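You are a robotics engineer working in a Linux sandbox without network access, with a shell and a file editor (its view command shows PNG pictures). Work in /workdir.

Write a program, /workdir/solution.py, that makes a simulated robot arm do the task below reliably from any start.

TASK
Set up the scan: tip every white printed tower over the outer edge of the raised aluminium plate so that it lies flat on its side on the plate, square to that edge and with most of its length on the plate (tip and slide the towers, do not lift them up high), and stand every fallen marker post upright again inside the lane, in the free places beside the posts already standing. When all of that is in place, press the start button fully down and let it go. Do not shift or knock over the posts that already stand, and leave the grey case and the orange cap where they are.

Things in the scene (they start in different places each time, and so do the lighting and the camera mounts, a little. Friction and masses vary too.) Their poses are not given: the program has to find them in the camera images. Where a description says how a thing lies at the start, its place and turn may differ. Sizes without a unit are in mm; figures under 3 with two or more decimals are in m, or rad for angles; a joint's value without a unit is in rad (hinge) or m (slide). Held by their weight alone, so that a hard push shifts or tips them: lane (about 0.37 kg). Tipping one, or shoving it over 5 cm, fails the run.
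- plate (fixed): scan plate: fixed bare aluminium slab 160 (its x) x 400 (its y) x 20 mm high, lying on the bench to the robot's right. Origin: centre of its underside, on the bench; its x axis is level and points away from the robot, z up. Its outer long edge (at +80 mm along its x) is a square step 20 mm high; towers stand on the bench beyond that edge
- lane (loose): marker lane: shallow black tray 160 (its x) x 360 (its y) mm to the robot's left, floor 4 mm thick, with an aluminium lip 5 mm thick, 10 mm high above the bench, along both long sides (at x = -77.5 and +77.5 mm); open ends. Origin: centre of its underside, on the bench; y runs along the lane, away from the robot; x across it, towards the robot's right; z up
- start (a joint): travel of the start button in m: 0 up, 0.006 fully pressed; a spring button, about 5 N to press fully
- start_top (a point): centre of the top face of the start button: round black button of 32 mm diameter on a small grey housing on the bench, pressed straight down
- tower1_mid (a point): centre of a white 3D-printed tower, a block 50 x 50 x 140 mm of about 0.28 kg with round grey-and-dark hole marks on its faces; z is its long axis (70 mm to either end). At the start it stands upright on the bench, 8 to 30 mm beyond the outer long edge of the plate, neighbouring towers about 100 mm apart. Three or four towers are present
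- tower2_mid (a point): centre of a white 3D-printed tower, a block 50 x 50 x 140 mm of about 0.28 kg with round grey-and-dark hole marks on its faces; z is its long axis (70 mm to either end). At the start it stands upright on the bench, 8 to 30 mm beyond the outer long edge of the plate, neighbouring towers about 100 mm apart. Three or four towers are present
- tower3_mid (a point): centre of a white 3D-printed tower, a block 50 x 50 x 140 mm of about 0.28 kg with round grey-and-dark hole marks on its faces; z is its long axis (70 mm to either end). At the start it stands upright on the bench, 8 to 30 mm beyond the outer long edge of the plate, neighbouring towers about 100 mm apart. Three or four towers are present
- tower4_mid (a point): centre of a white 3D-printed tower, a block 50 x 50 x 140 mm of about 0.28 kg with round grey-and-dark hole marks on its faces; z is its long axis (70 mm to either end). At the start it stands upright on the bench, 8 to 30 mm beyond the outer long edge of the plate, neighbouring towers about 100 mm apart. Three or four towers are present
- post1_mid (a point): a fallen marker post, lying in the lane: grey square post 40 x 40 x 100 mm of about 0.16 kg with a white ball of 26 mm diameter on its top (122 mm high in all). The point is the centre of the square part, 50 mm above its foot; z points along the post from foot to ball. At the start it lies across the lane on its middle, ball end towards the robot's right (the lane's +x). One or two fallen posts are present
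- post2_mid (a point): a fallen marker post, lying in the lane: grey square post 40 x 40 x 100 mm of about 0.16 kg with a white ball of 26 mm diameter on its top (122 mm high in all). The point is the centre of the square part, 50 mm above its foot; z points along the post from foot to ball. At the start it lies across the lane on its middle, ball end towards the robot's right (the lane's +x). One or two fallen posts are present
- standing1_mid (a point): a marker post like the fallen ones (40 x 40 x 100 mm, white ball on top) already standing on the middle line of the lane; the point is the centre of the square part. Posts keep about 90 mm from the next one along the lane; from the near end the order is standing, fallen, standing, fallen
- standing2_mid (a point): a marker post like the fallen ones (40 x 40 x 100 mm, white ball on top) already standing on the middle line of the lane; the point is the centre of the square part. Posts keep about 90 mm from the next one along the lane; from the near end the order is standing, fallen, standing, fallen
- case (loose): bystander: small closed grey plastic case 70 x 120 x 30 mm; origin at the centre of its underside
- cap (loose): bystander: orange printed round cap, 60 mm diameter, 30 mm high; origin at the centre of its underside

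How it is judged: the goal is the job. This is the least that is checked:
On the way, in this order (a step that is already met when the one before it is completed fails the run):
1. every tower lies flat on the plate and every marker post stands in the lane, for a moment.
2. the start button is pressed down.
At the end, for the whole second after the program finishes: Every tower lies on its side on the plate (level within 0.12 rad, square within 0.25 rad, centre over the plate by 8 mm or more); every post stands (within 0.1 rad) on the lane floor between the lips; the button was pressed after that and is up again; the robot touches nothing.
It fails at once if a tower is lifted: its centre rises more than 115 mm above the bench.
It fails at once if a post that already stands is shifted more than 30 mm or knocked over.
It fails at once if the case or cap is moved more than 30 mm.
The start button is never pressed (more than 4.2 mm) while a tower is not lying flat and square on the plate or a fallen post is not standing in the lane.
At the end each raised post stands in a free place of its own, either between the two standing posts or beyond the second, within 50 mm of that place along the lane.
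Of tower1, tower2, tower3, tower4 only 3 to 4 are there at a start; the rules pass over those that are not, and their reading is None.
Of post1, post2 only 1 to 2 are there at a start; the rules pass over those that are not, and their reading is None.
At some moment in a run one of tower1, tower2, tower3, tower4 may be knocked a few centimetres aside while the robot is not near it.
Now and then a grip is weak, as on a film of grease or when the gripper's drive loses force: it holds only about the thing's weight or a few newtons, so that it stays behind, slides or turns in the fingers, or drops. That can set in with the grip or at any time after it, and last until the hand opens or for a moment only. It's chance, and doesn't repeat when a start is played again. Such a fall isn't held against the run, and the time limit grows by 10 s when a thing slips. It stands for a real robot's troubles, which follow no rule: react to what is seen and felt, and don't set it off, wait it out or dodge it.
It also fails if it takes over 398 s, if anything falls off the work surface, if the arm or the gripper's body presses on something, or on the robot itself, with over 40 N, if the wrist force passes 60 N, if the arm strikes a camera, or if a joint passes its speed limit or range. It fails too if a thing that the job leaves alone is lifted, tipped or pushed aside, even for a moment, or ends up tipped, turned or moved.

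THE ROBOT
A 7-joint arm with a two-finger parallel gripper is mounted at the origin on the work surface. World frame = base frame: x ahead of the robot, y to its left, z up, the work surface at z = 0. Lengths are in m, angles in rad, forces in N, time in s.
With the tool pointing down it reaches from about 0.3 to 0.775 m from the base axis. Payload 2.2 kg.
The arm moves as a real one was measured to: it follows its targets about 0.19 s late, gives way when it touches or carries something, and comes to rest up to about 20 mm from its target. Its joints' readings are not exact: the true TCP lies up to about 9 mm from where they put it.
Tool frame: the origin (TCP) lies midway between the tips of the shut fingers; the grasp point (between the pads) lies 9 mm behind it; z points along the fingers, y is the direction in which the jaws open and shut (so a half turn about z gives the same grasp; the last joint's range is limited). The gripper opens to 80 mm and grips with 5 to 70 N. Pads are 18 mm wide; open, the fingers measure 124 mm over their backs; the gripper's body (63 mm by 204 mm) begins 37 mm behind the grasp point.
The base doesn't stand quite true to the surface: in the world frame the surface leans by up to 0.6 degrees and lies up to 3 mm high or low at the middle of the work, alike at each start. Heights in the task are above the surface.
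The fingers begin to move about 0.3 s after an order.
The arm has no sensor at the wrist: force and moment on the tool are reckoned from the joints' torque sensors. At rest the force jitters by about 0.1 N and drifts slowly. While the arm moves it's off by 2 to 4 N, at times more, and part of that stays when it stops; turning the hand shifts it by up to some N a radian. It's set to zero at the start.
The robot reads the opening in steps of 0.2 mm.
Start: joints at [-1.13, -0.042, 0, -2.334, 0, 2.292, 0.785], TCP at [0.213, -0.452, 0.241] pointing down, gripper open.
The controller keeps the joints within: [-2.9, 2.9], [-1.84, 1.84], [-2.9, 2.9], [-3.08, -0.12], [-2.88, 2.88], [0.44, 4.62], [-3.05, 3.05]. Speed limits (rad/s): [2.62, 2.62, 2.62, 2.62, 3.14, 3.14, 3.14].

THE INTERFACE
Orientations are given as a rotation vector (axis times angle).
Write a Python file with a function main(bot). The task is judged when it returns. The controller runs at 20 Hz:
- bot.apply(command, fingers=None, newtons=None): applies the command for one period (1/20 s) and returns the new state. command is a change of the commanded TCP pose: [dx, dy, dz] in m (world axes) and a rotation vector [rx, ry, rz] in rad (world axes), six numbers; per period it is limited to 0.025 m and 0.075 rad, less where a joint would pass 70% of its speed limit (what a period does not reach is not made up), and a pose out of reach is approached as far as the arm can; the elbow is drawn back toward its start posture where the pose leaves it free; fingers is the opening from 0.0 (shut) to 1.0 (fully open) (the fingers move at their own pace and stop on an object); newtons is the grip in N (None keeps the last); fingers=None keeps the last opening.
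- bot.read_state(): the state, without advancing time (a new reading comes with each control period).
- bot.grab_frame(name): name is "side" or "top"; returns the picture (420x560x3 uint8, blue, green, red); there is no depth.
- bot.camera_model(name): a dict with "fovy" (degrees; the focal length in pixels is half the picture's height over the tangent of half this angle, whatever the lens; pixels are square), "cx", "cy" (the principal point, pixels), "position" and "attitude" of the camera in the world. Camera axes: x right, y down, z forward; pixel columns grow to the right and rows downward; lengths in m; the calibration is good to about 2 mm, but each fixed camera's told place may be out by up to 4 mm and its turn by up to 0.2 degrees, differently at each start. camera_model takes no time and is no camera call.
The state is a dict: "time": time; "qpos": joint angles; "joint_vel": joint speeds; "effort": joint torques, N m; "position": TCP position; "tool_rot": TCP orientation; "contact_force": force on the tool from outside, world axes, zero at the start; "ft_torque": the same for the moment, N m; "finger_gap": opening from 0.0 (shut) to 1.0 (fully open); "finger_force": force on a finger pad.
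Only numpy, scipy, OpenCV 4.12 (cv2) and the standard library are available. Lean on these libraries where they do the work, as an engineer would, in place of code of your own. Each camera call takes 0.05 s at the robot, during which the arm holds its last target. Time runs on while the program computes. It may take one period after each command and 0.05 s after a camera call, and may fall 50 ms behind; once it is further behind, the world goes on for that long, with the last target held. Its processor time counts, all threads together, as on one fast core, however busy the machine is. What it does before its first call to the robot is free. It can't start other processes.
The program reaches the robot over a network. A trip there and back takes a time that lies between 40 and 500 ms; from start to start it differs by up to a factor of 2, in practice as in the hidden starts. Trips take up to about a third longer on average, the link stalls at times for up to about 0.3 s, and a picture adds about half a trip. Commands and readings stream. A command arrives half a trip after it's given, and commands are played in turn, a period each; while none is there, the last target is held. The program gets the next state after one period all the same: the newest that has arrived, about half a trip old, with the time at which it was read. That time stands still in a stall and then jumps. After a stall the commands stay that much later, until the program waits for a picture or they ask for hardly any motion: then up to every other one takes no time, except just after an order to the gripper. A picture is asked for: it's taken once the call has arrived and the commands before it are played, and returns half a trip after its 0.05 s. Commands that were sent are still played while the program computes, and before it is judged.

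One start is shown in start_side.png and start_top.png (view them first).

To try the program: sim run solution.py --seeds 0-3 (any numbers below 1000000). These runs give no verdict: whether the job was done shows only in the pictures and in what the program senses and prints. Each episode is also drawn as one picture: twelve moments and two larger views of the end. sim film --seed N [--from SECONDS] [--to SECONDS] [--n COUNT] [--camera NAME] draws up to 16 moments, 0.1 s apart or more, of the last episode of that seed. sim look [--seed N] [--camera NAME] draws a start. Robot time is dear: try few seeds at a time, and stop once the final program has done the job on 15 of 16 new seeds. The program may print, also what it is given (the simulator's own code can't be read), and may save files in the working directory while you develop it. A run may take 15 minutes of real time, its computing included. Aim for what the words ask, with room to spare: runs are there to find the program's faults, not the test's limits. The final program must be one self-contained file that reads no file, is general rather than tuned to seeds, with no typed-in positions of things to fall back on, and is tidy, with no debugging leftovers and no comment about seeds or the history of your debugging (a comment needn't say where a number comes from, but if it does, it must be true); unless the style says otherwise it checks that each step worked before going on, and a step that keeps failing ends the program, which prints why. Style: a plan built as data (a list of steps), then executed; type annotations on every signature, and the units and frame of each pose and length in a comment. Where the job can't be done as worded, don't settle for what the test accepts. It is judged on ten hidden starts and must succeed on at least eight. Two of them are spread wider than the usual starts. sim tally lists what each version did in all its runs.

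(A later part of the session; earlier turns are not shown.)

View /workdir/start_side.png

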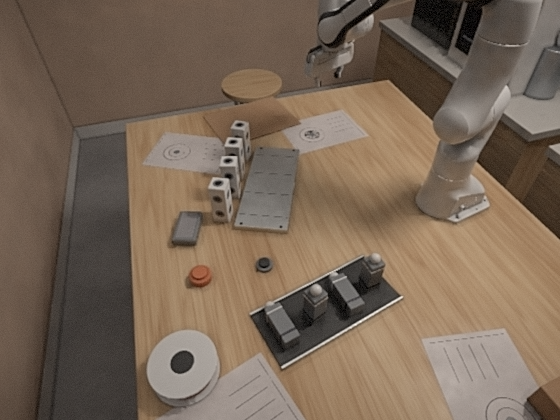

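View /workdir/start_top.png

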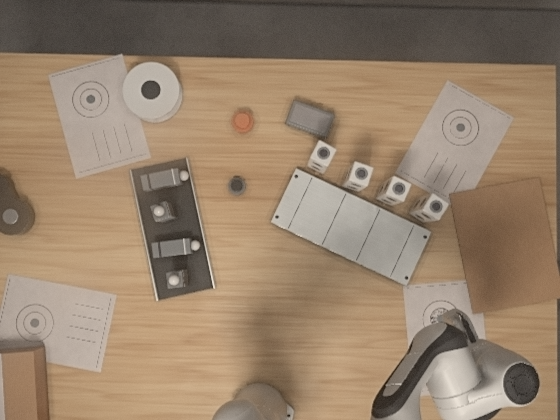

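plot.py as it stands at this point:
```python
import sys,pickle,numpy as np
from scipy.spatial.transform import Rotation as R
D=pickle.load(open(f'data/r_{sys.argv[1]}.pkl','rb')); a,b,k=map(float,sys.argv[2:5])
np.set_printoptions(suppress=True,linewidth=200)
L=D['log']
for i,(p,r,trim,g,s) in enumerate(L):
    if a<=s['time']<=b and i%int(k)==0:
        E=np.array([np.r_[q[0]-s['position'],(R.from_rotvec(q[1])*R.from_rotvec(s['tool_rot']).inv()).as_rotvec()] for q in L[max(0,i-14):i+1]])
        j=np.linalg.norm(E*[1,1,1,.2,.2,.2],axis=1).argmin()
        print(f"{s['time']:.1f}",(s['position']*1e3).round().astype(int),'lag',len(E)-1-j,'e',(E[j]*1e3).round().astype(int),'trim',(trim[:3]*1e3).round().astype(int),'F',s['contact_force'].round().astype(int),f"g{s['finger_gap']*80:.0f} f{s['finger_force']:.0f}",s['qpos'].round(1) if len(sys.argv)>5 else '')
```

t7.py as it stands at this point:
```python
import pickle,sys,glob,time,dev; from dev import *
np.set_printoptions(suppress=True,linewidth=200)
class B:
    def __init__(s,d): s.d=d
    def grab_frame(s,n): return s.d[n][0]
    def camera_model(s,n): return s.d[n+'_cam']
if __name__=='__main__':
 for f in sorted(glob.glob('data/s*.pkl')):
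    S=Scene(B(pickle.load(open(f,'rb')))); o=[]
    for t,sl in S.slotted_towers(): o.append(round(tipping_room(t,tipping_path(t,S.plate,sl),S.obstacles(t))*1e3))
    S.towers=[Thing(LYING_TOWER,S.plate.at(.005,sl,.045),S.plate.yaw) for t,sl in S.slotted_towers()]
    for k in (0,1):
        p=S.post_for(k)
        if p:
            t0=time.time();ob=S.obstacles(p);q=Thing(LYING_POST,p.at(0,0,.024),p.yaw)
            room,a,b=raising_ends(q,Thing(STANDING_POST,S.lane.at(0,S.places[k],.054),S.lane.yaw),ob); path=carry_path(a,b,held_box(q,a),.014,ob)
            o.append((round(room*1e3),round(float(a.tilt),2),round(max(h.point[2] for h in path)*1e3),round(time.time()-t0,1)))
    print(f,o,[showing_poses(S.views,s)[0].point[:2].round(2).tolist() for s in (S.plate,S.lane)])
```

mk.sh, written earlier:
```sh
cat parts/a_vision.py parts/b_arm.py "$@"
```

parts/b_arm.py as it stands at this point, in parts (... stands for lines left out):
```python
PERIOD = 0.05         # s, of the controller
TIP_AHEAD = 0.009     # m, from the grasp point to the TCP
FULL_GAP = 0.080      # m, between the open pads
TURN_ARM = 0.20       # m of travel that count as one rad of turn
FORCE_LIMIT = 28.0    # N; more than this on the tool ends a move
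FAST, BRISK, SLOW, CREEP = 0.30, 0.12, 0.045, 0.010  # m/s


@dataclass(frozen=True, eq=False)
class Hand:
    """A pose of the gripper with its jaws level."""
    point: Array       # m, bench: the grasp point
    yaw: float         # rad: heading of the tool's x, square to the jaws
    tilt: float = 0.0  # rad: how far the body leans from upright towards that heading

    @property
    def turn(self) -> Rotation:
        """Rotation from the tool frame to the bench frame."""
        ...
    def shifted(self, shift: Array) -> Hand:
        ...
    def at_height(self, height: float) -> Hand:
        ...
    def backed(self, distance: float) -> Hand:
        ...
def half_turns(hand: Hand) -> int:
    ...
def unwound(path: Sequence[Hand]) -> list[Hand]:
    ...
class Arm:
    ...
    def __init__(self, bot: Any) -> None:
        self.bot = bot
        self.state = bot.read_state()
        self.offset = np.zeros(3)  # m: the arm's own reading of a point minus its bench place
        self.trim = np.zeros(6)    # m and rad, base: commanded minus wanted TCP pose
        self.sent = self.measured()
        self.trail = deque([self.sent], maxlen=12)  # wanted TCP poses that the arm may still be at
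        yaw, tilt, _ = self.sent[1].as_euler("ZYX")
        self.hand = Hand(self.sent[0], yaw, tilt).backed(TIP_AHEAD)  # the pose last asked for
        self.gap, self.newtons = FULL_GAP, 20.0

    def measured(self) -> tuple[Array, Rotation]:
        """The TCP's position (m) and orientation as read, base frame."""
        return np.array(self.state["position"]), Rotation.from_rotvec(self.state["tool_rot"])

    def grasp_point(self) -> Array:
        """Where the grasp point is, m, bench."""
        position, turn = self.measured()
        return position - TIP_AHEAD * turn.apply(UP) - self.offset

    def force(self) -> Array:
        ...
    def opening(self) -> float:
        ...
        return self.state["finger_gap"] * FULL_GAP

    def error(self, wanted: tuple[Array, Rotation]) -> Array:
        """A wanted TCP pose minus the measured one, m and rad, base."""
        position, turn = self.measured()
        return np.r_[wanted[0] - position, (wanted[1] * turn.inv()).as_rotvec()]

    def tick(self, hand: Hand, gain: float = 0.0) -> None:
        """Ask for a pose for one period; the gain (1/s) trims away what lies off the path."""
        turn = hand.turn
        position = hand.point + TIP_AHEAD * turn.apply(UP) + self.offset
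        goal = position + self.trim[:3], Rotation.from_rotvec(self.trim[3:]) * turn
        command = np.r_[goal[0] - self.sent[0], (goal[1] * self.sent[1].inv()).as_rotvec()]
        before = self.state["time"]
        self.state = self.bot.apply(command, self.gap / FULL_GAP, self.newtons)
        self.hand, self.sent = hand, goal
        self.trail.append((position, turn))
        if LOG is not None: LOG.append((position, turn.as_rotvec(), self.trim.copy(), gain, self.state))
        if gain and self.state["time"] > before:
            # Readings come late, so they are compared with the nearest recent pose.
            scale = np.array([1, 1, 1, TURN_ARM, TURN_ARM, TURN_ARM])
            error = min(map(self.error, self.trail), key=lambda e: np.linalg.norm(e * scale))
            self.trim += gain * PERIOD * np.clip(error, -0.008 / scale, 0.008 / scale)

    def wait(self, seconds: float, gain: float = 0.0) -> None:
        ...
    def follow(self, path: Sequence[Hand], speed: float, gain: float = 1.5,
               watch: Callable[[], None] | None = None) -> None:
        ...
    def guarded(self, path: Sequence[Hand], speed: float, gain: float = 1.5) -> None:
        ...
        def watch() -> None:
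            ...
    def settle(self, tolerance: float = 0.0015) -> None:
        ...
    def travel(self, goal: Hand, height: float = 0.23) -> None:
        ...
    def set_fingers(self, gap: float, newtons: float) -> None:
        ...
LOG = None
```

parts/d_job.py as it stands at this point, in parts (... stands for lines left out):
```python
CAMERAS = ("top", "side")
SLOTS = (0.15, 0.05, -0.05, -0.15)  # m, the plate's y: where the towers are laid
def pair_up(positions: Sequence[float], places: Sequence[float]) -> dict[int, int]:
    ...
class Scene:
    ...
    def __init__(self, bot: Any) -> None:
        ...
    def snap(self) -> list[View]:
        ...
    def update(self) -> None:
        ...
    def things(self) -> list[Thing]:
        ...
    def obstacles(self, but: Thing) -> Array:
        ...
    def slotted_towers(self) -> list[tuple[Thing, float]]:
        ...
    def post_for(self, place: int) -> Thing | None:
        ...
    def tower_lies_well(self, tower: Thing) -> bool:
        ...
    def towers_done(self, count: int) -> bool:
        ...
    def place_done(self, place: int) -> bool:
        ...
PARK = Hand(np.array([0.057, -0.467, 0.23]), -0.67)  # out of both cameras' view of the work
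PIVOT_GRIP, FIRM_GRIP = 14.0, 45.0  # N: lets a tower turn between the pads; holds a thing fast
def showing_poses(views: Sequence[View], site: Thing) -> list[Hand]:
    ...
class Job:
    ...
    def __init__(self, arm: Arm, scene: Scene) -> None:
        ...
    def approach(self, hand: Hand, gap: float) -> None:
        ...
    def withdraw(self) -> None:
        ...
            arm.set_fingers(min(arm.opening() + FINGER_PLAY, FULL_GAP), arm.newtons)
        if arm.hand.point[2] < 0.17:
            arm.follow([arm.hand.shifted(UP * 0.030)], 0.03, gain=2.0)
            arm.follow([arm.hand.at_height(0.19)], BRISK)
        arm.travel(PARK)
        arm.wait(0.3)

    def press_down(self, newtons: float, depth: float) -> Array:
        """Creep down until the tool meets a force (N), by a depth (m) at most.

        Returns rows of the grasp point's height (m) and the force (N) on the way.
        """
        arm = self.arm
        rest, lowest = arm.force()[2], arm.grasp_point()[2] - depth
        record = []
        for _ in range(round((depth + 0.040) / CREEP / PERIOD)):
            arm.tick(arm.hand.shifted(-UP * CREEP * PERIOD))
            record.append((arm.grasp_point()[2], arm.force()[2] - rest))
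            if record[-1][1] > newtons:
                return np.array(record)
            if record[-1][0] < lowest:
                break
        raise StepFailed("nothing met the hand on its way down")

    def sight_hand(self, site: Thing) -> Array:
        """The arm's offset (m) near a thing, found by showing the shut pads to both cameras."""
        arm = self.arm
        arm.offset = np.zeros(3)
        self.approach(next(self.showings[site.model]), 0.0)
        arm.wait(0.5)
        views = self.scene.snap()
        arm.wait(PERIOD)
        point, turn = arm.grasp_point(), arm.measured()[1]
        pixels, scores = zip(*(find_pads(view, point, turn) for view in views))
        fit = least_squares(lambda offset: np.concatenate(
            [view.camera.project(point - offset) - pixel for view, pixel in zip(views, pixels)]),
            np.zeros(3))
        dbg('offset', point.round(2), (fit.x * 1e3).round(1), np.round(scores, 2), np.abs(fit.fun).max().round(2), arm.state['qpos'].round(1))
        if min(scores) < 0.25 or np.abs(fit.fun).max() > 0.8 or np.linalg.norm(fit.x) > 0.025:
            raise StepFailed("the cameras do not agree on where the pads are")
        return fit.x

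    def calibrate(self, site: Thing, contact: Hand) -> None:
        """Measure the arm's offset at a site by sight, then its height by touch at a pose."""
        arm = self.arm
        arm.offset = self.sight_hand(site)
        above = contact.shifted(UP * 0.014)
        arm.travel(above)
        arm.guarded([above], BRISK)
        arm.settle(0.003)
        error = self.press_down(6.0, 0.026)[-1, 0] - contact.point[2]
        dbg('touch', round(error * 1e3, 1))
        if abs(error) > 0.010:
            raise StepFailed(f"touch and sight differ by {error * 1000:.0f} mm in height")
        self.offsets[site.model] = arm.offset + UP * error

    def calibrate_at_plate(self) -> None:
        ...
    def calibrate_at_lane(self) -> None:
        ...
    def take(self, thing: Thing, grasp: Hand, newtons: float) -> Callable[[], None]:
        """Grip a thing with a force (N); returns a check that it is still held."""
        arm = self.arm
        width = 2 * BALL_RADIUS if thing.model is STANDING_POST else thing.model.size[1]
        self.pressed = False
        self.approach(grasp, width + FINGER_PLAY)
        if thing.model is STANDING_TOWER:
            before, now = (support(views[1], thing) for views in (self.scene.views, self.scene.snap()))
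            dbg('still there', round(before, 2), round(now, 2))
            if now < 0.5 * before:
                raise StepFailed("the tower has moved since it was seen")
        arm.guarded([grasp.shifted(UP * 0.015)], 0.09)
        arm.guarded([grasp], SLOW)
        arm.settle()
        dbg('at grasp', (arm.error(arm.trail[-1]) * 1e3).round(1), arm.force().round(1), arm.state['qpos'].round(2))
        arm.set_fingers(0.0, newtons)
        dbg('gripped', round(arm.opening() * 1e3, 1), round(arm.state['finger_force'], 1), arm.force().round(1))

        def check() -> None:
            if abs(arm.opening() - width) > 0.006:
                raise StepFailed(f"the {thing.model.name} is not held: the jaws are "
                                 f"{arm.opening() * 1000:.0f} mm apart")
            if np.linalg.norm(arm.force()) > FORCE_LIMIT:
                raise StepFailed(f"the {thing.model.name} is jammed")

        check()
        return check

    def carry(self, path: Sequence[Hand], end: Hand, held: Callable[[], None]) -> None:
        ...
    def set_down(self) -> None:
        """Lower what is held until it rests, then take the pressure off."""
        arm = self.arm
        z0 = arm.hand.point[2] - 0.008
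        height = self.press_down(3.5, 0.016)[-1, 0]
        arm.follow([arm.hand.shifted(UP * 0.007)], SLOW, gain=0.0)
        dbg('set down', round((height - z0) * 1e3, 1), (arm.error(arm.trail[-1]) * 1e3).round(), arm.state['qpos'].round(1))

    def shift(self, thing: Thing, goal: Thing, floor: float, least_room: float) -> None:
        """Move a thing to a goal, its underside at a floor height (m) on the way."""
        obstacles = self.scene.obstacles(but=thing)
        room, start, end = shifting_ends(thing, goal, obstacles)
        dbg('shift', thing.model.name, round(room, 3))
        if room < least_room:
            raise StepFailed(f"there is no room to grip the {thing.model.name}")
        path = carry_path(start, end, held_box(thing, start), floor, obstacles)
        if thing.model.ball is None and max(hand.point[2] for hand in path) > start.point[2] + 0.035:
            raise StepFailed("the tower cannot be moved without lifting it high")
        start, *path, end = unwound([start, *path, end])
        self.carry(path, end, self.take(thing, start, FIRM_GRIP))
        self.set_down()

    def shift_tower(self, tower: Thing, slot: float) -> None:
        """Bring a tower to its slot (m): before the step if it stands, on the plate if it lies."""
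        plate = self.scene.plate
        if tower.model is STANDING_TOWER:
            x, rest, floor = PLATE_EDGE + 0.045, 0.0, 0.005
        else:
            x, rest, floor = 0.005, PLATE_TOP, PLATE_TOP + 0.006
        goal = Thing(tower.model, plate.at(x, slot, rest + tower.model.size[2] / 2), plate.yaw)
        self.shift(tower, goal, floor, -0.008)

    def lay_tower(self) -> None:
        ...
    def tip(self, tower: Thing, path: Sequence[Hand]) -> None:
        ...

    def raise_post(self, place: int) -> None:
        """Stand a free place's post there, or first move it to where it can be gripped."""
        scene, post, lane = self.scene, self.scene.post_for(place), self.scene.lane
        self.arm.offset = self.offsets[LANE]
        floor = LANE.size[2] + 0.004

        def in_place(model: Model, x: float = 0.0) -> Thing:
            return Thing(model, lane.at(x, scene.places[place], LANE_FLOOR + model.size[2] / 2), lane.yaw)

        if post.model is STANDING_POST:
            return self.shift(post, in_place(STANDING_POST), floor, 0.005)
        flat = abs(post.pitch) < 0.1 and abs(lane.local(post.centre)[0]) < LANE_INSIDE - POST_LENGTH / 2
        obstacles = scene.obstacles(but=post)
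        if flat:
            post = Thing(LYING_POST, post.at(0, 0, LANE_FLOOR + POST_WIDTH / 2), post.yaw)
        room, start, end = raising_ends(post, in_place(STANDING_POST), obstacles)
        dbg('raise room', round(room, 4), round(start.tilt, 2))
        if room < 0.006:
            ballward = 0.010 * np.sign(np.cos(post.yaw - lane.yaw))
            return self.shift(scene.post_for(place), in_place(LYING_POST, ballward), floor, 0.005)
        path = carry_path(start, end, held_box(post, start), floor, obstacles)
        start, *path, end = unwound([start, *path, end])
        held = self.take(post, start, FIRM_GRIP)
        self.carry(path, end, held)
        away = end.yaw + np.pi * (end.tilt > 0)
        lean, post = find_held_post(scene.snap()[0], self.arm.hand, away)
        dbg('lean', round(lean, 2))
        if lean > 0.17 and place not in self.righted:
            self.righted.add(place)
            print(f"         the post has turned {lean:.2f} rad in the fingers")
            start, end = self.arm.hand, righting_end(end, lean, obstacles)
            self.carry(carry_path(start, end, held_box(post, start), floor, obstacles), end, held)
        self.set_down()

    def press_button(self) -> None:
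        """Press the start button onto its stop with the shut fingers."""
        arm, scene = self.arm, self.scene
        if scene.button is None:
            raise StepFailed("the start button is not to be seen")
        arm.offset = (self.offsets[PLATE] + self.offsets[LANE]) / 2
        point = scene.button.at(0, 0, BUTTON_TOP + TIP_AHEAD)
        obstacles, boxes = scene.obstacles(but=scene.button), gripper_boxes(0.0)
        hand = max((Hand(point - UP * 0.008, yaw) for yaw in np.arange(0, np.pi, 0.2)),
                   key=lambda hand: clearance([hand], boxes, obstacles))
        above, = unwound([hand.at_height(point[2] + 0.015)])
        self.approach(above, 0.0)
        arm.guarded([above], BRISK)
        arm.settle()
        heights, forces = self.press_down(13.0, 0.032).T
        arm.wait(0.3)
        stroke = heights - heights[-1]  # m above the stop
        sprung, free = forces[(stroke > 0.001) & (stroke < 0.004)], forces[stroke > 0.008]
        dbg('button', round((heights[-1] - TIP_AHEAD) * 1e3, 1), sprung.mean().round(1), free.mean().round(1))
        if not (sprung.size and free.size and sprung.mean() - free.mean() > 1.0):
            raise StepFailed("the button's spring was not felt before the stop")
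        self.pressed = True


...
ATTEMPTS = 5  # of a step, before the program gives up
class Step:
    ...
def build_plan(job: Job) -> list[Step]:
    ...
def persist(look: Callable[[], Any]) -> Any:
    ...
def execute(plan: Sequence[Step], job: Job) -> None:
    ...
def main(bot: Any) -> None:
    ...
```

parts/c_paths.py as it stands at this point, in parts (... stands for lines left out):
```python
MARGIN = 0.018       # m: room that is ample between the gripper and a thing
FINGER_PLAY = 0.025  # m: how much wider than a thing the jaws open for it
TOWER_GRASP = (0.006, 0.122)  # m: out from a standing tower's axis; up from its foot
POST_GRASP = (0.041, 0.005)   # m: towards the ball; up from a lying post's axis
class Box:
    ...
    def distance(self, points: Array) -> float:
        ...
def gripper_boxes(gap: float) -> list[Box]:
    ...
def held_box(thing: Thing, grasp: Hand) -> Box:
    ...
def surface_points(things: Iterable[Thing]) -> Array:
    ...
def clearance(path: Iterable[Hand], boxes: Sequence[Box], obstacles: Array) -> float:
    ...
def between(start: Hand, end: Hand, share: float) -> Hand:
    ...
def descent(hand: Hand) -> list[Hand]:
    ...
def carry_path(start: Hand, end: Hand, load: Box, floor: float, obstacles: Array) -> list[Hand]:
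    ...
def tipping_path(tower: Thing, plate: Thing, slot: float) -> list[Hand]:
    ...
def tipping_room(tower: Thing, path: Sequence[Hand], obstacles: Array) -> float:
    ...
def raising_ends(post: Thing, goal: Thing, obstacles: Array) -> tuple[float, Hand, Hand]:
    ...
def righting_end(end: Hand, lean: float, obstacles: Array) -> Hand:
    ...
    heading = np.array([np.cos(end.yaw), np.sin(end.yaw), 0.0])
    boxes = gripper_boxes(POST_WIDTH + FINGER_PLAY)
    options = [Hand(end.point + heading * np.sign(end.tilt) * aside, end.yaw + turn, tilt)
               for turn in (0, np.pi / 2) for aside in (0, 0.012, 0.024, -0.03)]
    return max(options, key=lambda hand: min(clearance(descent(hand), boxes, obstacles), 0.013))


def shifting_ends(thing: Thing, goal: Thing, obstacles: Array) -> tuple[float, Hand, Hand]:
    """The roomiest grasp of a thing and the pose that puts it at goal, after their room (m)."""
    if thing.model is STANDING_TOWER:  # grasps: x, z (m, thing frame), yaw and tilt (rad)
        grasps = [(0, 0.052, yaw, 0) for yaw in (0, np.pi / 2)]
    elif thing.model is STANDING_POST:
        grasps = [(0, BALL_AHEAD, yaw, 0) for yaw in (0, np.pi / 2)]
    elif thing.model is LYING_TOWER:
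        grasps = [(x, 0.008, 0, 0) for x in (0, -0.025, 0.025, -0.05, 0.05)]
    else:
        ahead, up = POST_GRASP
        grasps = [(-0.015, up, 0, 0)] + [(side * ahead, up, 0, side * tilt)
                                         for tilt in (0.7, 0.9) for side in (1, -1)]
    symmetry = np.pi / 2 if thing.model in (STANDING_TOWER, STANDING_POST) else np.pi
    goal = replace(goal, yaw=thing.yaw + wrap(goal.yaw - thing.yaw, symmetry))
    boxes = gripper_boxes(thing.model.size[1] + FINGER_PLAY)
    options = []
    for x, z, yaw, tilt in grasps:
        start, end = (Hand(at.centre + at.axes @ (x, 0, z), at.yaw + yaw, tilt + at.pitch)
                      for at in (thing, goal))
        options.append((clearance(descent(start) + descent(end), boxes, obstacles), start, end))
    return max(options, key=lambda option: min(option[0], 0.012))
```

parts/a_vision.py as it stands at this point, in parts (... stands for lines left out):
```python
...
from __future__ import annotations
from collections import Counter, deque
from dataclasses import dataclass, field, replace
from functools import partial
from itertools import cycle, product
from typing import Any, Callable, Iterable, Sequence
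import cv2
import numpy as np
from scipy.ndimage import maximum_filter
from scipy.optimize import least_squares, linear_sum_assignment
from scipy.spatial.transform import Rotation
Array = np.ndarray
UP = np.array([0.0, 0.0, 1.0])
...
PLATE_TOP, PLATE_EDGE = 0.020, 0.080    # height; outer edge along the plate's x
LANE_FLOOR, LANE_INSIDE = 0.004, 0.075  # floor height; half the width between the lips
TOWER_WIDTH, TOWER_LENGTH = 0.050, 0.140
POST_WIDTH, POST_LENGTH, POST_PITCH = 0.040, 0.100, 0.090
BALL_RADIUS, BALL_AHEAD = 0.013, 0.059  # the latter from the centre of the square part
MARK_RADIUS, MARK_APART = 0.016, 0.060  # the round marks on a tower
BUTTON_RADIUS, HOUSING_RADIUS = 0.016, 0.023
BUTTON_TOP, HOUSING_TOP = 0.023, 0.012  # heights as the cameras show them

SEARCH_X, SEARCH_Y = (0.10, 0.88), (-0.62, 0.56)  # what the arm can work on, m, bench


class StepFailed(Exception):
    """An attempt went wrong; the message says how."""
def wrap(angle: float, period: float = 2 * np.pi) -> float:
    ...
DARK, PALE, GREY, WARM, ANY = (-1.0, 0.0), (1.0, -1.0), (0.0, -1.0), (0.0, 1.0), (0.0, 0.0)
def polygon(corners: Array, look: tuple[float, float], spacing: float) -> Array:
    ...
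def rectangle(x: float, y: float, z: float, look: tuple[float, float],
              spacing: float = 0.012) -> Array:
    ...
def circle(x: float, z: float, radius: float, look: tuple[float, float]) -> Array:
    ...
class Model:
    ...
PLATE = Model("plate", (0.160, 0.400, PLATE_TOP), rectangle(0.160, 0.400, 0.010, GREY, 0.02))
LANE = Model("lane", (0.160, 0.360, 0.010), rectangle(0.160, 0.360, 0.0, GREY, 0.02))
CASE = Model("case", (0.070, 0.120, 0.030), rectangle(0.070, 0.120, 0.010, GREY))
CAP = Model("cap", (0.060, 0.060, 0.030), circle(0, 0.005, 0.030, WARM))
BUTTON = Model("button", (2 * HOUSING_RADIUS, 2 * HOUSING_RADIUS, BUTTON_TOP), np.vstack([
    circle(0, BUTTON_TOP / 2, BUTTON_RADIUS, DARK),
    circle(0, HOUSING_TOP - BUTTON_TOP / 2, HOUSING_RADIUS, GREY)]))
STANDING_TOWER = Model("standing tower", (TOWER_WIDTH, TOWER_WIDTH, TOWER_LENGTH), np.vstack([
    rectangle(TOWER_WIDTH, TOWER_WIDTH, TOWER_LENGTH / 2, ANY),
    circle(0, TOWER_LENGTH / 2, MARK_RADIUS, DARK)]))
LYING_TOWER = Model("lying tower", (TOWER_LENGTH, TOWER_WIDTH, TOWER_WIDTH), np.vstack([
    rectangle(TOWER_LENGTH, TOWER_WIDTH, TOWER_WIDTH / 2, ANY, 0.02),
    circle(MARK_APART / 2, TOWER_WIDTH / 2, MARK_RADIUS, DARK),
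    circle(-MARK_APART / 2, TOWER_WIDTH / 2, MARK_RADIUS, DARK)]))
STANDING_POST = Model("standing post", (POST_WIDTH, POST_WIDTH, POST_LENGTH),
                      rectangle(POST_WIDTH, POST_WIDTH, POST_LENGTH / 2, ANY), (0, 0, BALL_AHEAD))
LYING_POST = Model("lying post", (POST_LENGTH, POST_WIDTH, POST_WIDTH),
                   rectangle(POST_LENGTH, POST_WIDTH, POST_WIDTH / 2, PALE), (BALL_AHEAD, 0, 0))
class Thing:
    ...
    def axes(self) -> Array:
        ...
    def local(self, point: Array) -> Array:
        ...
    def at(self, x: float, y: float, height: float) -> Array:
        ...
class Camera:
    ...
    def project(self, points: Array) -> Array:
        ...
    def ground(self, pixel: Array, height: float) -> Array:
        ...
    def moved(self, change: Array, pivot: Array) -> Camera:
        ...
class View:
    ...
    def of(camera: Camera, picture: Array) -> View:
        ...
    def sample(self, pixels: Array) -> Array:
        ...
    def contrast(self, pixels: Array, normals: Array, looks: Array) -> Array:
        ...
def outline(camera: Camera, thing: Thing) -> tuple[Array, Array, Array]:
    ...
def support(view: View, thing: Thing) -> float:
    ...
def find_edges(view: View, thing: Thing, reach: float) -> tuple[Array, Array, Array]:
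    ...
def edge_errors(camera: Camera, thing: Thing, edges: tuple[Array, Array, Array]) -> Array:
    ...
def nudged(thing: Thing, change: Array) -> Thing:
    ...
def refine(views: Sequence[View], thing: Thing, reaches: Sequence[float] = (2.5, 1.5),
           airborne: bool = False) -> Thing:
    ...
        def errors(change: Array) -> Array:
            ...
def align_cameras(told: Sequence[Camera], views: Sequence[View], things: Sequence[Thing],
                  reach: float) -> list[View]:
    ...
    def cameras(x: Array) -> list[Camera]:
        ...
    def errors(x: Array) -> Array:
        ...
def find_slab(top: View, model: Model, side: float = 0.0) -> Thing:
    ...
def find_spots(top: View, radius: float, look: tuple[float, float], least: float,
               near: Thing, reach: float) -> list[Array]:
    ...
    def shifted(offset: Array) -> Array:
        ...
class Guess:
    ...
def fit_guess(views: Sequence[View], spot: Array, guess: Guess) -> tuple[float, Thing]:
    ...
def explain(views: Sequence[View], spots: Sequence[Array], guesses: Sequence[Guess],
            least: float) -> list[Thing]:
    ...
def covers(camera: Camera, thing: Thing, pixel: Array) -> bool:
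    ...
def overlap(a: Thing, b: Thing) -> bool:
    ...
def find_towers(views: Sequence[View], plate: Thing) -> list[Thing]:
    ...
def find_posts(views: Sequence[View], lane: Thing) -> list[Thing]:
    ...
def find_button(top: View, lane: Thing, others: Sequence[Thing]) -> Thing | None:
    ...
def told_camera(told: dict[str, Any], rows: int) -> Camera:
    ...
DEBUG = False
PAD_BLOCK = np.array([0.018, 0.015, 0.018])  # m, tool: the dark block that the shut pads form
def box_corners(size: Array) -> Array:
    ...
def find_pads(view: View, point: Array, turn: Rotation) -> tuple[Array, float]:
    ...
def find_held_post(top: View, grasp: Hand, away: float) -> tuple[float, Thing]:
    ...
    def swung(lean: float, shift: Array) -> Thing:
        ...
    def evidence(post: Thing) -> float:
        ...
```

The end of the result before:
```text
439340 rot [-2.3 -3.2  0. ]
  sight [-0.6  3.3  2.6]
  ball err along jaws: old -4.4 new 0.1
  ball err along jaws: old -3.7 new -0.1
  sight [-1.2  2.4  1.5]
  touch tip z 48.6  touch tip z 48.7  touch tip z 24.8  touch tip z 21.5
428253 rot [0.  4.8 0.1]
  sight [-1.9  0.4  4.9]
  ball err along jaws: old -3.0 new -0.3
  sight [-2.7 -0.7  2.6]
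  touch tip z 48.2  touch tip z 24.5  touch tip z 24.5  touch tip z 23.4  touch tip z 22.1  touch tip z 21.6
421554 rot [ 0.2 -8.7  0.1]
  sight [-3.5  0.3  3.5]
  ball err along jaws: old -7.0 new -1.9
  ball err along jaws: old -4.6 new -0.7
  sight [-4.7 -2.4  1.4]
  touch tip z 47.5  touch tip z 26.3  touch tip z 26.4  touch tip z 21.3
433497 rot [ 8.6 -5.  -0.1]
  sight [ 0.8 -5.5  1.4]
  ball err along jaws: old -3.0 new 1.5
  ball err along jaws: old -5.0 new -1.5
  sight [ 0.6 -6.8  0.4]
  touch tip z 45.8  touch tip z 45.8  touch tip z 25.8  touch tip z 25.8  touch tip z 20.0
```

```bash
cd /workdir; python3 - <<'E'
s=open('parts/b_arm.py').read()
s=s.replace('''

@dataclass(frozen=True, eq=False)
class Hand:''','''
# The arm's links as modified Denavit-Hartenberg rows: a (m), d (m), alpha (quarter turns).
LINKS = ((0, 0.333, 0), (0, 0, -1), (0, 0.316, 1), (0.0825, 0, 1),
         (-0.0825, 0.384, -1), (0, 0, 1), (0.088, 0.2194, 1))
# True minus read joint angles (rad), fitted to camera sightings of the pads in many postures.
JOINT_ZEROS = np.array([-0.0018, 0.0024, 0.0011, -0.0072, 0.0137, 0.0045, 0.0])


def tcp_pose(joints: Array) -> tuple[Array, Rotation]:
    """The TCP's position (m) and orientation in the base frame for joint angles (rad)."""
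    position, turn = np.zeros(3), Rotation.identity()
    for (a, d, alpha), angle in zip(LINKS, joints):
        position = position + turn.apply((a, 0, 0))
        turn = turn * Rotation.from_euler("XZ", (alpha * np.pi / 2, angle))
        position = position + turn.apply((0, 0, d))
    return position, turn * Rotation.from_euler("z", -np.pi / 4)


@dataclass(frozen=True, eq=False)
class Hand:''',1)
s=s.replace('''        self.sent = self.measured()
''','''        self.measured = tcp_pose(self.state["qpos"] + JOINT_ZEROS)  # m and rotation, base
        self.sent = np.array(self.state["position"]), Rotation.from_rotvec(self.state["tool_rot"])
''')
a=s.index("    def measured(self)"); b=s.index("    def grasp_point")
s=s[:a]+s[b:]
s=s.replace("self.measured()","self.measured")
s=s.replace('''        self.hand, self.sent = hand, goal
''','''        self.measured = tcp_pose(self.state["qpos"] + JOINT_ZEROS)
        self.hand, self.sent = hand, goal
''')
s=s.replace('''def tick(self, hand: Hand, gain: float = 0.0) -> None:
        """Ask for a pose for one period; the gain (1/s) trims away what lies off the path."""''','''def tick(self, hand: Hand, gain: float | Array = 0.0) -> None:
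        """Ask for a pose for one period; the gain (1/s, per axis) trims what lies off the path."""''').replace("if gain and self.state","if np.any(gain) and self.state")
open('parts/b_arm.py','w').write(s)
s=open('parts/d_job.py').read()
s=s.replace("arm.measured()","arm.measured").replace("arm.tick(arm.hand.shifted(-UP * CREEP * PERIOD))","arm.tick(arm.hand.shifted(-UP * CREEP * PERIOD), np.array([1.5, 1.5, 0, 1, 1, 1]))")
open('parts/d_job.py','w').write(s)
E
cat > parts/y_drop.py <<'E'
import os
_take=Job.take; DROPS=None
def take(self,thing,grasp,newtons):
    held=_take(self,thing,grasp,newtons); kind=thing.model.name.split()[1]
    if not DROPS[kind]: return held
    when=DROPS[kind].pop(0); n=[0]; arm=self.arm
    if when is None: return held
    def h():
        n[0]+=1
        if n[0]==when: arm.gap=thing.model.size[1]+.004; print('DROP at',arm.hand.point.round(3),round(arm.hand.tilt,2))
        if n[0]==when+9: arm.gap=0.
        held()
    return h
Job.take=take
_m2=main
def main(bot):
    global DROPS
    k=int(bot.camera_model('top')['position'][0]*1e6)
    DROPS={439340:dict(post=[35,None,70],tower=[25,None,55]),421554:dict(post=[55,None,20],tower=[40]),433497:dict(post=[90,None,45],tower=[10,35])}[k]
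    _m2(bot)
E
sh mk.sh parts/c_paths.py parts/d_job.py parts/z_dbg.py parts/y_drop.py > dev2.py; sim run dev2.py --seeds 102-103 | grep -v -e offset -e touch
```

```text
seed 102: ran (65.83 s, 9.84 s of it while the program computed)
  peaks (forces smoothed over 0.04 s; joint_speed as a share of its limit): {'wrist_N': 8.9, 'joint_speed': 0.44}
  printed:
      1.6 s: calibrate at the lane
          = Ts(129,151,70 y-0.12 9/9) Ts(148,90,70 y0.02 8/9) Ts(130,-148,70 y0.17 8/9) Ts(132,-52,70 y0.06 8/9) Pl(1,121,22 y-0.09 8/7) Pl(4,-52,25 y0.02 8/7) [-0.052  0.127]
     27.2 s: raise the post of place 1
          . raise room 0.017 0.85
    DROP at [0.455 0.103 0.101] -0.4
             went wrong: the lying post is not held: the jaws are 33 mm apart
          = Pl(17,-54,24 y0.35 8/6)
     51.1 s: raise the post of place 1
          . raise room -0.0013 0.9
          . shift lying post -0.001
             went wrong: there is no room to grip the lying post
     54.2 s: raise the post of place 1
          . raise room -0.0012 0.9
          . shift lying post -0.001
             went wrong: there is no room to grip the lying post
     57.0 s: raise the post of place 1
          . raise room -0.0011 0.9
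          . shift lying post -0.001
             went wrong: there is no room to grip the lying post
     59.9 s: raise the post of place 1
          . raise room -0.0013 0.9
          . shift lying post -0.002
             went wrong: there is no room to grip the lying post
    gave up: could not raise the post of place 1 in 5 attempts
    key 421554
seed 103: ran (311.76 s, 21.9 s of it while the program computed)
  peaks (forces smoothed over 0.04 s; joint_speed as a share of its limit): {'wrist_N': 18.24, 'joint_speed': 0.44}
  printed:
      1.6 s: calibrate at the lane
          = Ts(146,-85,70 y-0.08 8/7) Ts(117,46,70 y-0.05 8/9) Ts(122,-144,70 y-0.15 8/8) Pl(-2,141,23 y-0.08 9/6) Pl(-6,-33,26 y0.10 p-0.04 9/5) [-0.041  0.14 ]
     29.0 s: raise the post of place 1
          . raise room 0.0124 0.8
             went wrong: the lying post is not held: the jaws are 33 mm apart
          = Pl(-7,-26,25 y0.16 9/5)
     51.0 s: raise the post of place 1
          . raise room 0.004 0.75
          . shift lying post 0.01
          . set down -0.1 [-1.  0.  3.  1.  5.  4.] [ 1.2  0.6 -0.3 -2.2 -0.8  2.2  0.3]
          = Pl(11,-41,26 y0.03 8/5)
     78.1 s: raise the post of place 1
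          . raise room 0.0157 0.75
    DROP at [0.393 0.187 0.086] -0.4
             went wrong: the lying post is not held: the jaws are 31 mm apart
    102.4 s: raise the post of place 1
          . raise room 0.0157 0.75
          . lean 0.05
          . set down 1.0 [-3.  0. -7. 18. 14. -4.] [ 1.   0.3 -0.2 -2.3 -0.8  2.1  0.3]
          = Ps(-2,-40,54 y-0.02 8/7)
    136.0 s: raise the post of place 2
          . raise room 0.0146 0.75
          . lean 0.0
          . set down 1.3 [-0.  1. -9. 17.  4.  0.] [ 1.   0.7 -0.4 -1.7 -0.6  2.  -0.1]
          = Ps(-10,141,54 y0.13 8/8)
    170.6 s: calibrate at the plate
    190.3 s: lay tower 1
    DROP at [ 0.644 -0.138  0.125] 0.0
          = Tl(34,50,46 y-0.00 7/9)
    214.0 s: lay tower 2
          . tip room -0.05 -0.006
          . tip room -0.15 -0.005
          . shift standing tower 0.019
          . set down 0.2 [ 2. -1. -4. -1. -0.  0.] [-0.4  0.6  0.  -1.8 -0.   2.4 -0.8]
          = Ts(122,-50,70 y0.01 8/8)
    239.9 s: lay tower 2
          = Tl(12,-51,47 y-0.00 7/8)
    262.8 s: lay tower 3
          = Tl(11,-150,48 y-0.02 7/8)
    286.1 s: press the start button
          . button 15.6 2.0 0.8
    308.3 s: done
    key 433497
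seed 102 drawn, picture: /workdir/pics/film_33_102.png
seed 103 drawn, picture: /workdir/pics/film_33_103.png
2 run
```

```bash
cd /workdir; python3 plot.py 433497 297 303 4 | cut -c1-120; python3 - <<'E'
s=open('parts/c_paths.py').read()
a=s.index("def shifting_ends")
s=s[:a]+'''def span(thing: Thing, grasp: Hand) -> tuple[float, float]:
    """The gap (m) between pads that grip a thing squarely, and as askew as the grasp is."""
    if thing.model is STANDING_POST:  # taken by its ball
        return 2 * BALL_RADIUS, 2 * BALL_RADIUS
    width, skew = thing.model.size[1], abs(wrap(grasp.yaw - thing.yaw, np.pi / 2))
    return width, width / np.cos(skew) + PAD_BLOCK[0] * np.tan(skew)


def opening_for(thing: Thing, grasp: Hand) -> float:
    """How far (m) the jaws open for a grasp."""
    return min(span(thing, grasp)[1] + FINGER_PLAY, FULL_GAP)


def shifting_ends(thing: Thing, goal: Thing, obstacles: Array) -> tuple[float, Hand, Hand]:
    """The roomiest grasp of a thing and the pose that puts it at goal, after their room (m).

    A post may be gripped askew. The pads may or may not square it, so half the skew is allowed for.
    """
    if thing.model is STANDING_TOWER:  # grasps: x, z (m, thing frame); yaw, skew, tilt (rad)
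        grasps = [(0, 0.052, yaw, 0, 0) for yaw in (0, np.pi / 2)]
    elif thing.model is STANDING_POST:
        grasps = [(0, BALL_AHEAD, yaw, 0, 0) for yaw in (0, np.pi / 2)]
    elif thing.model is LYING_TOWER:
        grasps = [(x, 0.008, 0, 0, 0) for x in (0, -0.025, 0.025, -0.05, 0.05)]
    else:
        holds = [(0, 0), *((side * 0.039, side * tilt) for tilt in (0.7, 0.9) for side in (1, -1))]
        grasps = [(x, POST_GRASP[1], 0, skew, tilt)
                  for skew in (0, -0.2, 0.2, -0.4, 0.4, -0.6, 0.6) for x, tilt in holds]
    symmetry = np.pi / 2 if thing.model in (STANDING_TOWER, STANDING_POST) else np.pi
    goal = replace(goal, yaw=thing.yaw + wrap(goal.yaw - thing.yaw, symmetry))
    options = []
    for x, z, yaw, skew, tilt in grasps:
        start, end = (Hand(at.centre + at.axes @ (x, 0, z), at.yaw + yaw + askew, tilt + at.pitch)
                      for at, askew in ((thing, skew), (goal, skew / 2)))
        boxes = gripper_boxes(opening_for(thing, start))
        room = clearance(descent(start) + descent(end), boxes, obstacles)
        options.append((min(room, 0.012) - 0.005 * abs(skew), (room, start, end)))
    return max(options, key=lambda option: option[0])[1]


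def relaying(post: Thing, place: Thing, obstacles: Array) -> tuple[float, Thing]:
    """The best pose that a lying post can be moved to at its place, after the room (m) for that.

    The nearer it lies to square across the lane, the better.
    """
    askew = wrap(post.yaw - place.yaw, np.pi)
    ballward = np.sign(np.cos(post.yaw - place.yaw))
    goals = [replace(place, centre=place.at(x * ballward, 0, place.centre[2]), yaw=place.yaw + yaw)
             for yaw in np.sign(askew) * np.array([0, 0.4, 0.7]) if abs(yaw) < max(abs(askew) - 0.1, 0.1)
             for x in (0.010, 0.0)]
    options = []
    for goal in goals:
        options.append((shifting_ends(post, goal, obstacles)[0], goal))
        if options[-1][0] > 0.005:
            break
    return max(options, key=lambda option: option[0])
'''
open('parts/c_paths.py','w').write(s)
s=open('parts/d_job.py').read()
s=s.replace('''        width = 2 * BALL_RADIUS if thing.model is STANDING_POST else thing.model.size[1]
''','''        square, askew = span(thing, grasp)
''').replace("self.approach(grasp, width + FINGER_PLAY)","self.approach(grasp, opening_for(thing, grasp))").replace("if abs(arm.opening() - width) > 0.006:","if not square - 0.006 < arm.opening() < askew + 0.008:")
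s=s.replace('''            ballward = 0.010 * np.sign(np.cos(post.yaw - lane.yaw))
            return self.shift(scene.post_for(place), in_place(LYING_POST, ballward), floor, 0.005)''','''            _, goal = relaying(post, in_place(LYING_POST), obstacles)
            return self.shift(post, goal, obstacles, floor, 0.002)''')
s=s.replace("def in_place(model: Model, x: float = 0.0)","def in_place(model: Model)").replace("lane.at(x, scene.places","lane.at(0, scene.places")
s=s.replace('''    def shift(self, thing: Thing, goal: Thing, floor: float, least_room: float) -> None:
        """Move a thing to a goal, its underside at a floor height (m) on the way."""
        obstacles = self.scene.obstacles(but=thing)
''','''    def shift(self, thing: Thing, goal: Thing, obstacles: Array, floor: float,
              least_room: float) -> None:
        """Move a thing to a goal, its underside at a floor height (m), given the room (m)."""
''').replace("self.shift(tower, goal, floor, -0.008)","self.shift(tower, goal, self.scene.obstacles(but=tower), floor, -0.008)")
s=s.replace('''        if post.model is STANDING_POST:
            return self.shift(post, in_place(STANDING_POST), floor, 0.005)''','''        obstacles = scene.obstacles(but=post)
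        if post.model is STANDING_POST:
            return self.shift(post, in_place(STANDING_POST), obstacles, floor, 0.002)''').replace("        obstacles = scene.obstacles(but=post)\n        if flat","        if flat")
s=s.replace("dbg('shift', thing.model.name, round(room, 3))","dbg('shift', thing.model.name, round(room, 3), 'skew', round(start.yaw - thing.yaw, 2), round(start.tilt, 2))")
s=s.replace("        check()\n        return check","        check()\n        if askew > square + 0.001: dbg('askew grip', round(arm.opening() * 1e3, 1))\n        return check")
open('parts/d_job.py','w').write(s)
E
sh mk.sh parts/c_paths.py parts/d_job.py parts/z_dbg.py > dev.py
cat > t11.py <<'E'
from t7 import *
S=Scene(B(pickle.load(open('data/s16.pkl','rb'))));p=S.post_for(0);ob=S.obstacles(p); ob=ob[np.linalg.norm(ob[:,:2]-p.centre[:2],axis=1)<.35]; y=S.places[0]
up=Thing(STANDING_POST,S.lane.at(0,y,.054),S.lane.yaw);ly=Thing(LYING_POST,S.lane.at(0,y,.024),S.lane.yaw)
for dy in (0,.02):
  for x in (-.04,-.02,0,.02):
    o=[];t0=time.time()
    for psi in (0,.2,-.35,.5,-.7,.9,1.2,1.55):
        q=Thing(LYING_POST,S.lane.at(x,y+dy,.024),S.lane.yaw+psi);st=''
        for k in range(3):
            if raising_ends(q,up,ob)[0]>=.006: st+='R';break
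            r,g=relaying(q,ly,ob)
            if r<.002: st+=f'x{r*1e3:.0f}';break
            st+='s';q=replace(g,yaw=q.yaw+wrap(g.yaw-q.yaw,np.pi))
        o.append(st.ljust(6))
    print(dy,str(x).ljust(6),*o,round(time.time()-t0))
E
python3 t11.py
```

```text
297.0 [706 -64  38] lag 14 e [ -2   1  -1  10  -1 -11] trim [10 -1  4] F [0 2 1] g0 f0 
297.2 [706 -64  36] lag 14 e [ -2   1  -1  10  -1 -11] trim [10 -1  4] F [1 2 1] g0 f0 
297.4 [706 -64  34] lag 14 e [ -2   1  -1  10   0 -11] trim [10 -1  4] F [-1  2  0] g0 f0 
297.6 [707 -64  32] lag 14 e [ -3   1  -1  10   1 -11] trim [11 -1  4] F [-1  2  0] g0 f0 
297.8 [707 -64  31] lag 14 e [ -3   1  -1  10   1 -11] trim [11 -1  4] F [-2  3  0] g0 f1 
298.0 [707 -64  30] lag 14 e [ -3   1  -3  11   2 -11] trim [11 -1  4] F [-1  3  0] g0 f1 
298.2 [707 -64  29] lag 14 e [ -3   1  -4  11   2 -11] trim [11 -1  4] F [-1  3  1] g0 f1 
298.4 [707 -64  28] lag 14 e [ -3   1  -5  11   3 -10] trim [11 -1  4] F [-2  4  1] g0 f1 
298.6 [707 -64  27] lag 14 e [ -3   1  -6  11   3 -11] trim [11 -1  4] F [-1  3  2] g0 f2 
298.8 [707 -64  26] lag 14 e [ -3   1  -7  11   3 -11] trim [11 -1  4] F [-1  3  2] g0 f2 
299.0 [707 -64  25] lag 14 e [ -3   1  -8  11   3 -11] trim [11 -1  4] F [-2  3  3] g0 f2 
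299.2 [707 -64  25] lag 14 e [ -3   1  -9  11   3 -11] trim [11 -1  4] F [-4  2  5] g0 f3 
299.4 [707 -64  25] lag 14 e [ -3   1 -11  11   3 -11] trim [11 -1  4] F [-4  2  6] g0 f4 
299.6 [707 -64  25] lag 14 e [ -3   1 -13  11   3 -11] trim [11 -1  4] F [-5  2  7] g0 f4 
299.8 [707 -64  25] lag 14 e [ -3   1 -15  11   3 -11] trim [11 -1  4] F [-5  2  8] g0 f5 
300.0 [707 -64  25] lag 14 e [ -3   1 -17  11   3 -11] trim [11 -1  4] F [-6  2  9] g0 f5 
300.2 [707 -64  25] lag 14 e [ -3   1 -19  11   3 -11] trim [11 -1  4] F [-6  2 10] g0 f6 
300.4 [707 -64  25] lag 14 e [ -3   1 -21  11   3 -11] trim [11 -1  4] F [-7  2 12] g0 f7 
300.6 [707 -64  25] lag 14 e [ -3   1 -23  11   3 -11] trim [12 -1  4] F [-7  2 13] g0 f7 
300.8 [707 -64  24] lag 14 e [ -3   1 -25  11   3 -11] trim [12 -1  4] F [-8  2 14] g0 f8 
301.0 [707 -64  24] lag 14 e [ -3   1 -27  11   2 -11] trim [12 -1  4] F [-8  2 14] g0 f8 
301.2 [707 -64  24] lag 0 e [ -3   1 -28  10   2 -11] trim [12 -1  1] F [-8  2 14] g0 f8 
301.4 [707 -64  24] lag 0 e [ -3   1 -23  11   2 -11] trim [12 -1 -2] F [-8  2 15] g0 f8 
301.6 [707 -64  24] lag 0 e [ -3   1 -17  11   3 -11] trim [12 -1 -5] F [-9  2 15] g0 f8 
301.8 [707 -64  24] lag 0 e [ -3   1 -11  11   3 -11] trim [12 -1 -9] F [-9  2 14] g0 f8 
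302.0 [707 -64  25] lag 0 e [ -3   1  -6  11   3 -11] trim [ 12  -1 -10] F [-10   2  14] g0 f8 
302.2 [707 -64  25] lag 0 e [ -3   1  -1  11   3 -11] trim [ 12  -1 -10] F [-11   2  13] g0 f8 
302.4 [707 -64  25] lag 2 e [ -3   1  -1  11   3 -11] trim [ 12  -1 -10] F [-10   2  12] g0 f7 
302.6 [707 -64  25] lag 2 e [ -3   1   0  11   3 -11] trim [ 12  -1 -10] F [-10   2  11] g0 f6 
302.8 [707 -64  25] lag 6 e [ -3   1   0  11   3 -11] trim [ 12  -1 -10] F [-10   2   9] g0 f5 
0 -0.04  sR     sR     sR     sR     sR     sR     sx-3   sx-3   5
0 -0.02  R      sR     sR     sR     sR     sx-3   sx-3   sx-3   6
0 0      R      R      sR     sR     x-0    sx-3   sx-3   sx-3   6
0 0.02   R      R      R      sR     ssR    sx-3   sx-3   sx-3   6
0.02 -0.04  sR     sR     sR     sR     sR     sR     sx-3   sx-2   5
0.02 -0.02  sR     sR     sR     sR     ssR    sx-3   sx-3   sx-2   7
0.02 0      R      sR     sR     sR     sR     sx-3   sx-3   sx-3   7
0.02 0.02   R      R      R      sR     sR     sx-3   sx-3   sx-3   6
```

```bash
cd /workdir; python3 - <<'E'
s=open('parts/c_paths.py').read()
a=s.index("    goals = [replace(place"); b=s.index("    options = []\n    for goal in goals")
s=s[:a]+'''    goals = [replace(place, centre=place.at(x * ballward, 0, place.centre[2]),
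                     yaw=place.yaw + np.sign(askew) * yaw)
             for yaw, x in ((0, 0.010), (0, 0), (0.4, 0.020), (0.4, 0), (0.7, 0.022), (0.7, -0.030))
             if yaw < abs(askew) + 0.1]
    goals = [goal for goal in goals if np.linalg.norm(goal.centre - post.centre) > 0.008
             or abs(wrap(goal.yaw - post.yaw, np.pi)) > 0.08]
'''+s[b:]
open('parts/c_paths.py','w').write(s)
s=open('parts/d_job.py').read()
a=s.index("    def press_down"); b=s.index("    def sight_hand")
s=s[:a]+'''    def press_down(self, newtons: float, depth: float) -> float:
        """Creep down, by a depth (m) at most, until the tool meets a force (N); then ease off.

        Returns the height (m) of the grasp point at that force.
        """
        arm = self.arm
        rest, lowest = arm.force()[2], arm.grasp_point()[2] - depth
        all_but_height = np.array([1.5, 1.5, 0.0, 1.0, 1.0, 1.0])  # trim gains, 1/s
        while arm.grasp_point()[2] > lowest and arm.hand.point[2] > lowest - 0.040:
            arm.tick(arm.hand.shifted(-UP * CREEP * PERIOD), all_but_height)
            if arm.force()[2] - rest > newtons:
                height = arm.grasp_point()[2]
                arm.follow([arm.hand.at_height(height - 0.001)], SLOW, gain=0.0)
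                return height
        raise StepFailed("nothing met the hand on its way down")

'''+s[b:]
s=s.replace("self.press_down(6.0, 0.026)[-1, 0]","self.press_down(6.0, 0.026)").replace('''        height = self.press_down(3.5, 0.016)[-1, 0]
        arm.follow([arm.hand.shifted(UP * 0.007)], SLOW, gain=0.0)
''','''        height = self.press_down(3.5, 0.016)
''')
a=s.index("        heights, forces = self"); b=s.index("        self.pressed = True")
s=s[:a]+'''        stroke = point[2] - self.press_down(13.0, 0.032)
        dbg('button', round(stroke * 1e3, 1))
        if abs(stroke - BUTTON_STROKE) > 0.004:
            raise StepFailed(f"the fingers stopped {stroke * 1000:.0f} mm below the button's top")
'''+s[b:]
open('parts/d_job.py','w').write(s)
s=open('parts/a_vision.py').read()
s=s.replace("BUTTON_TOP, HOUSING_TOP = 0.023, 0.012  # heights as the cameras show them","BUTTON_TOP, HOUSING_TOP, BUTTON_STROKE = 0.0225, 0.012, 0.006")
open('parts/a_vision.py','w').write(s)
E
cat > parts/y_tower.py <<'E'
_tip=Job.tip; N=[0]
def tip(self,tower,path):
    N[0]+=1; arm=self.arm; ax=self.scene.plate.axes[:,0]
    if N[0]==1:
        print('FAKE lean'); return _tip(self,tower,[*path[:-1],path[-1].shifted(ax*.085)])
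    if N[0]==2:
        print('FAKE askew'); return _tip(self,tower,[*path,replace(path[-1],yaw=path[-1].yaw+.4)])
    if N[0]==3:
        print('FAKE outward'); self.take(tower,path[0],45); h=path[0]
        arm.follow([h.shifted(UP*.012),replace(h,tilt=.55).shifted(ax*.06+UP*.002)],SLOW); return
    _tip(self,tower,path)
Job.tip=tip
_bp=build_plan
def build_plan(job): return _bp(job)[3:-1]
E
sh mk.sh parts/c_paths.py parts/d_job.py parts/z_dbg.py > dev.py; python3 t11.py &
sh mk.sh parts/c_paths.py parts/d_job.py parts/z_dbg.py parts/y_drop.py > dev2.py; sim run dev2.py --seeds 102 | grep -v -e offset -e touch
sh mk.sh parts/c_paths.py parts/d_job.py parts/z_dbg.py parts/y_tower.py > dev3.py; sim run dev3.py --seeds 101 | grep -v -e offset -e touch; wait
```

```text
0 -0.04  sR     sR     sR     sR     sR     sR     ssR    x1     4
0 -0.02  R      sR     sR     sR     sR     ssR    ssR    ssR    5
0 0      R      R      sR     ssR    ssR    ssR    ssR    ssR    6
0 0.02   R      R      R      sR     sR     ssR    ssR    ssR    5
0.02 -0.04  sR     sR     sR     sR     sR     sR     ssR    x-6    4
0.02 -0.02  sR     sR     sR     sR     ssR    ssR    ssR    x1     5
0.02 0      R      sR     sR     sR     ssR    ssR    ssR    x1     6
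0.02 0.02   R      R      R      sR     sR     ssR    ssR    ssR    5
seed 102: ran (327.82 s, 19.01 s of it while the program computed)
  peaks (forces smoothed over 0.04 s; joint_speed as a share of its limit): {'wrist_N': 19.86, 'joint_speed': 0.44}
  printed:
      1.6 s: calibrate at the lane
          = Ts(129,151,70 y-0.11 9/9) Ts(148,90,70 y0.02 8/9) Ts(130,-148,70 y0.16 8/9) Ts(132,-52,70 y0.07 8/9) Pl(1,120,22 y-0.08 8/7) Pl(4,-53,25 y0.02 8/7) [-0.052  0.127]
     26.7 s: raise the post of place 1
          . raise room 0.017 0.85
    DROP at [0.455 0.104 0.101] -0.4
             went wrong: the lying post is not held: the jaws are 30 mm apart
          = Pl(12,-52,23 y-0.17 9/7)
     51.0 s: raise the post of place 1
          . raise room 0.017 0.85
          . lean 0.0
          . set down 2.0 [-0.  1. -1. 19.  3.  2.] [ 0.7  0.3 -0.2 -2.4 -1.   2.3  0.2]
          = Ps(-8,-51,54 y0.02 8/7)
     83.3 s: raise the post of place 2
          . raise room 0.012 1.0
    DROP at [0.617 0.154 0.074] -0.88
             went wrong: the lying post is not held: the jaws are 29 mm apart
          = Pl(4,128,22 y-0.01 8/6)
    103.6 s: raise the post of place 2
          . raise room 0.0183 0.85
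          . lean 0.0
          . set down 2.8 [ 1.  1. -1. 12.  0.  4.] [ 0.8  0.7 -0.4 -1.8 -0.6  2.2 -0.2]
          = Ps(-7,133,54 y0.00 8/7)
    139.9 s: calibrate at the plate
    159.7 s: lay tower 1
          . tip room 0.15 -0.005
          . tip room 0.05 -0.006
    DROP at [ 0.425 -0.355  0.126] 0.0
             went wrong: the standing tower is not held: the jaws are 42 mm apart
          = Tl(58,-50,47 y-0.01 7/9)
    181.1 s: lay tower 1
          . shift lying tower 0.028 skew 0.0 0.03
          . set down 2.3 [ 1.  0. -2.  5.  7.  0.] [-0.8  0.3  0.  -2.5 -0.   2.8  0.6]
          = Tl(6,-51,47 y0.01 7/9)
    202.9 s: lay tower 2
          . tip room 0.15 -0.005
          . tip room 0.05 -0.006
          = Tl(14,-150,48 y-0.01 7/8)
    227.0 s: lay tower 3
          . tip room 0.15 -0.005
          . tip room 0.05 -0.007
          . shift standing tower 0.019 skew 0.0 0.0
          . set down 0.6 [ 2. -1. -1. -2. -0.  0.] [-0.5  0.4 -0.  -2.  -0.   2.5 -0.8]
          = Ts(123,50,70 y-0.02 8/9)
    252.0 s: lay tower 3
          = Tl(12,149,45 y-0.01 7/8)
    277.4 s: lay tower 4
          = Tl(11,49,46 y-0.01 p-0.03 7/9)
    301.9 s: press the start button
          . button 7.0
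    324.1 s: done
    key 421554
seed 102 drawn, picture: /workdir/pics/film_34_102.png
1 run
seed 101: ran (172.96 s, 10.95 s of it while the program computed)
  peaks (forces smoothed over 0.04 s; joint_speed as a share of its limit): {'wrist_N': 9.81, 'joint_speed': 0.44}
  printed:
      1.6 s: calibrate at the plate
          = Ts(121,-51,70 y-0.07 9/9) Ts(123,48,70 y-0.09 9/9) Ts(122,-154,70 y0.03 8/9) Pl(-1,-49,21 y-0.03 9/6) [-0.049  0.131]
     24.3 s: lay tower 1
    FAKE lean
          = Ts(109,-184,70 y-0.12 9/9) Tl(104,50,41 y0.00 p-0.17 8/8)
     48.5 s: lay tower 1
          . shift lying tower -0.006 skew 0.0 -0.17
          . set down 1.1 [-4.  1. -1.  6. 15.  2.] [-0.4  0.3  0.  -2.5 -0.   2.9  0.9]
          = Tl(10,50,44 y-0.00 7/8)
     73.8 s: lay tower 2
    FAKE askew
          = Tl(4,-29,44 y0.39 p0.03 7/7)
     99.0 s: lay tower 2
          . shift lying tower 0.015 skew 0.0 0.03
          . set down 0.7 [-2.  1.  0.  5.  7.  5.] [-0.6  0.3 -0.  -2.5  0.   2.8  0.6]
          = Tl(7,-50,44 y-0.01 7/7)
    122.0 s: lay tower 3
    FAKE outward
          = Tl(192,-187,25 y-0.12 8/9)
    142.7 s: lay tower 3
          . shift lying tower 0.015 skew 0.0 -0.02
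          . set down 0.0 [ 1. -2. -1.  3.  3. -1.] [-0.8  0.4 -0.  -2.3 -0.   2.7  0.5]
          = Tl(6,-149,44 y0.01 7/7)
    169.8 s: done
    key 428253
seed 101 drawn, picture: /workdir/pics/film_35_101.png
1 run
```

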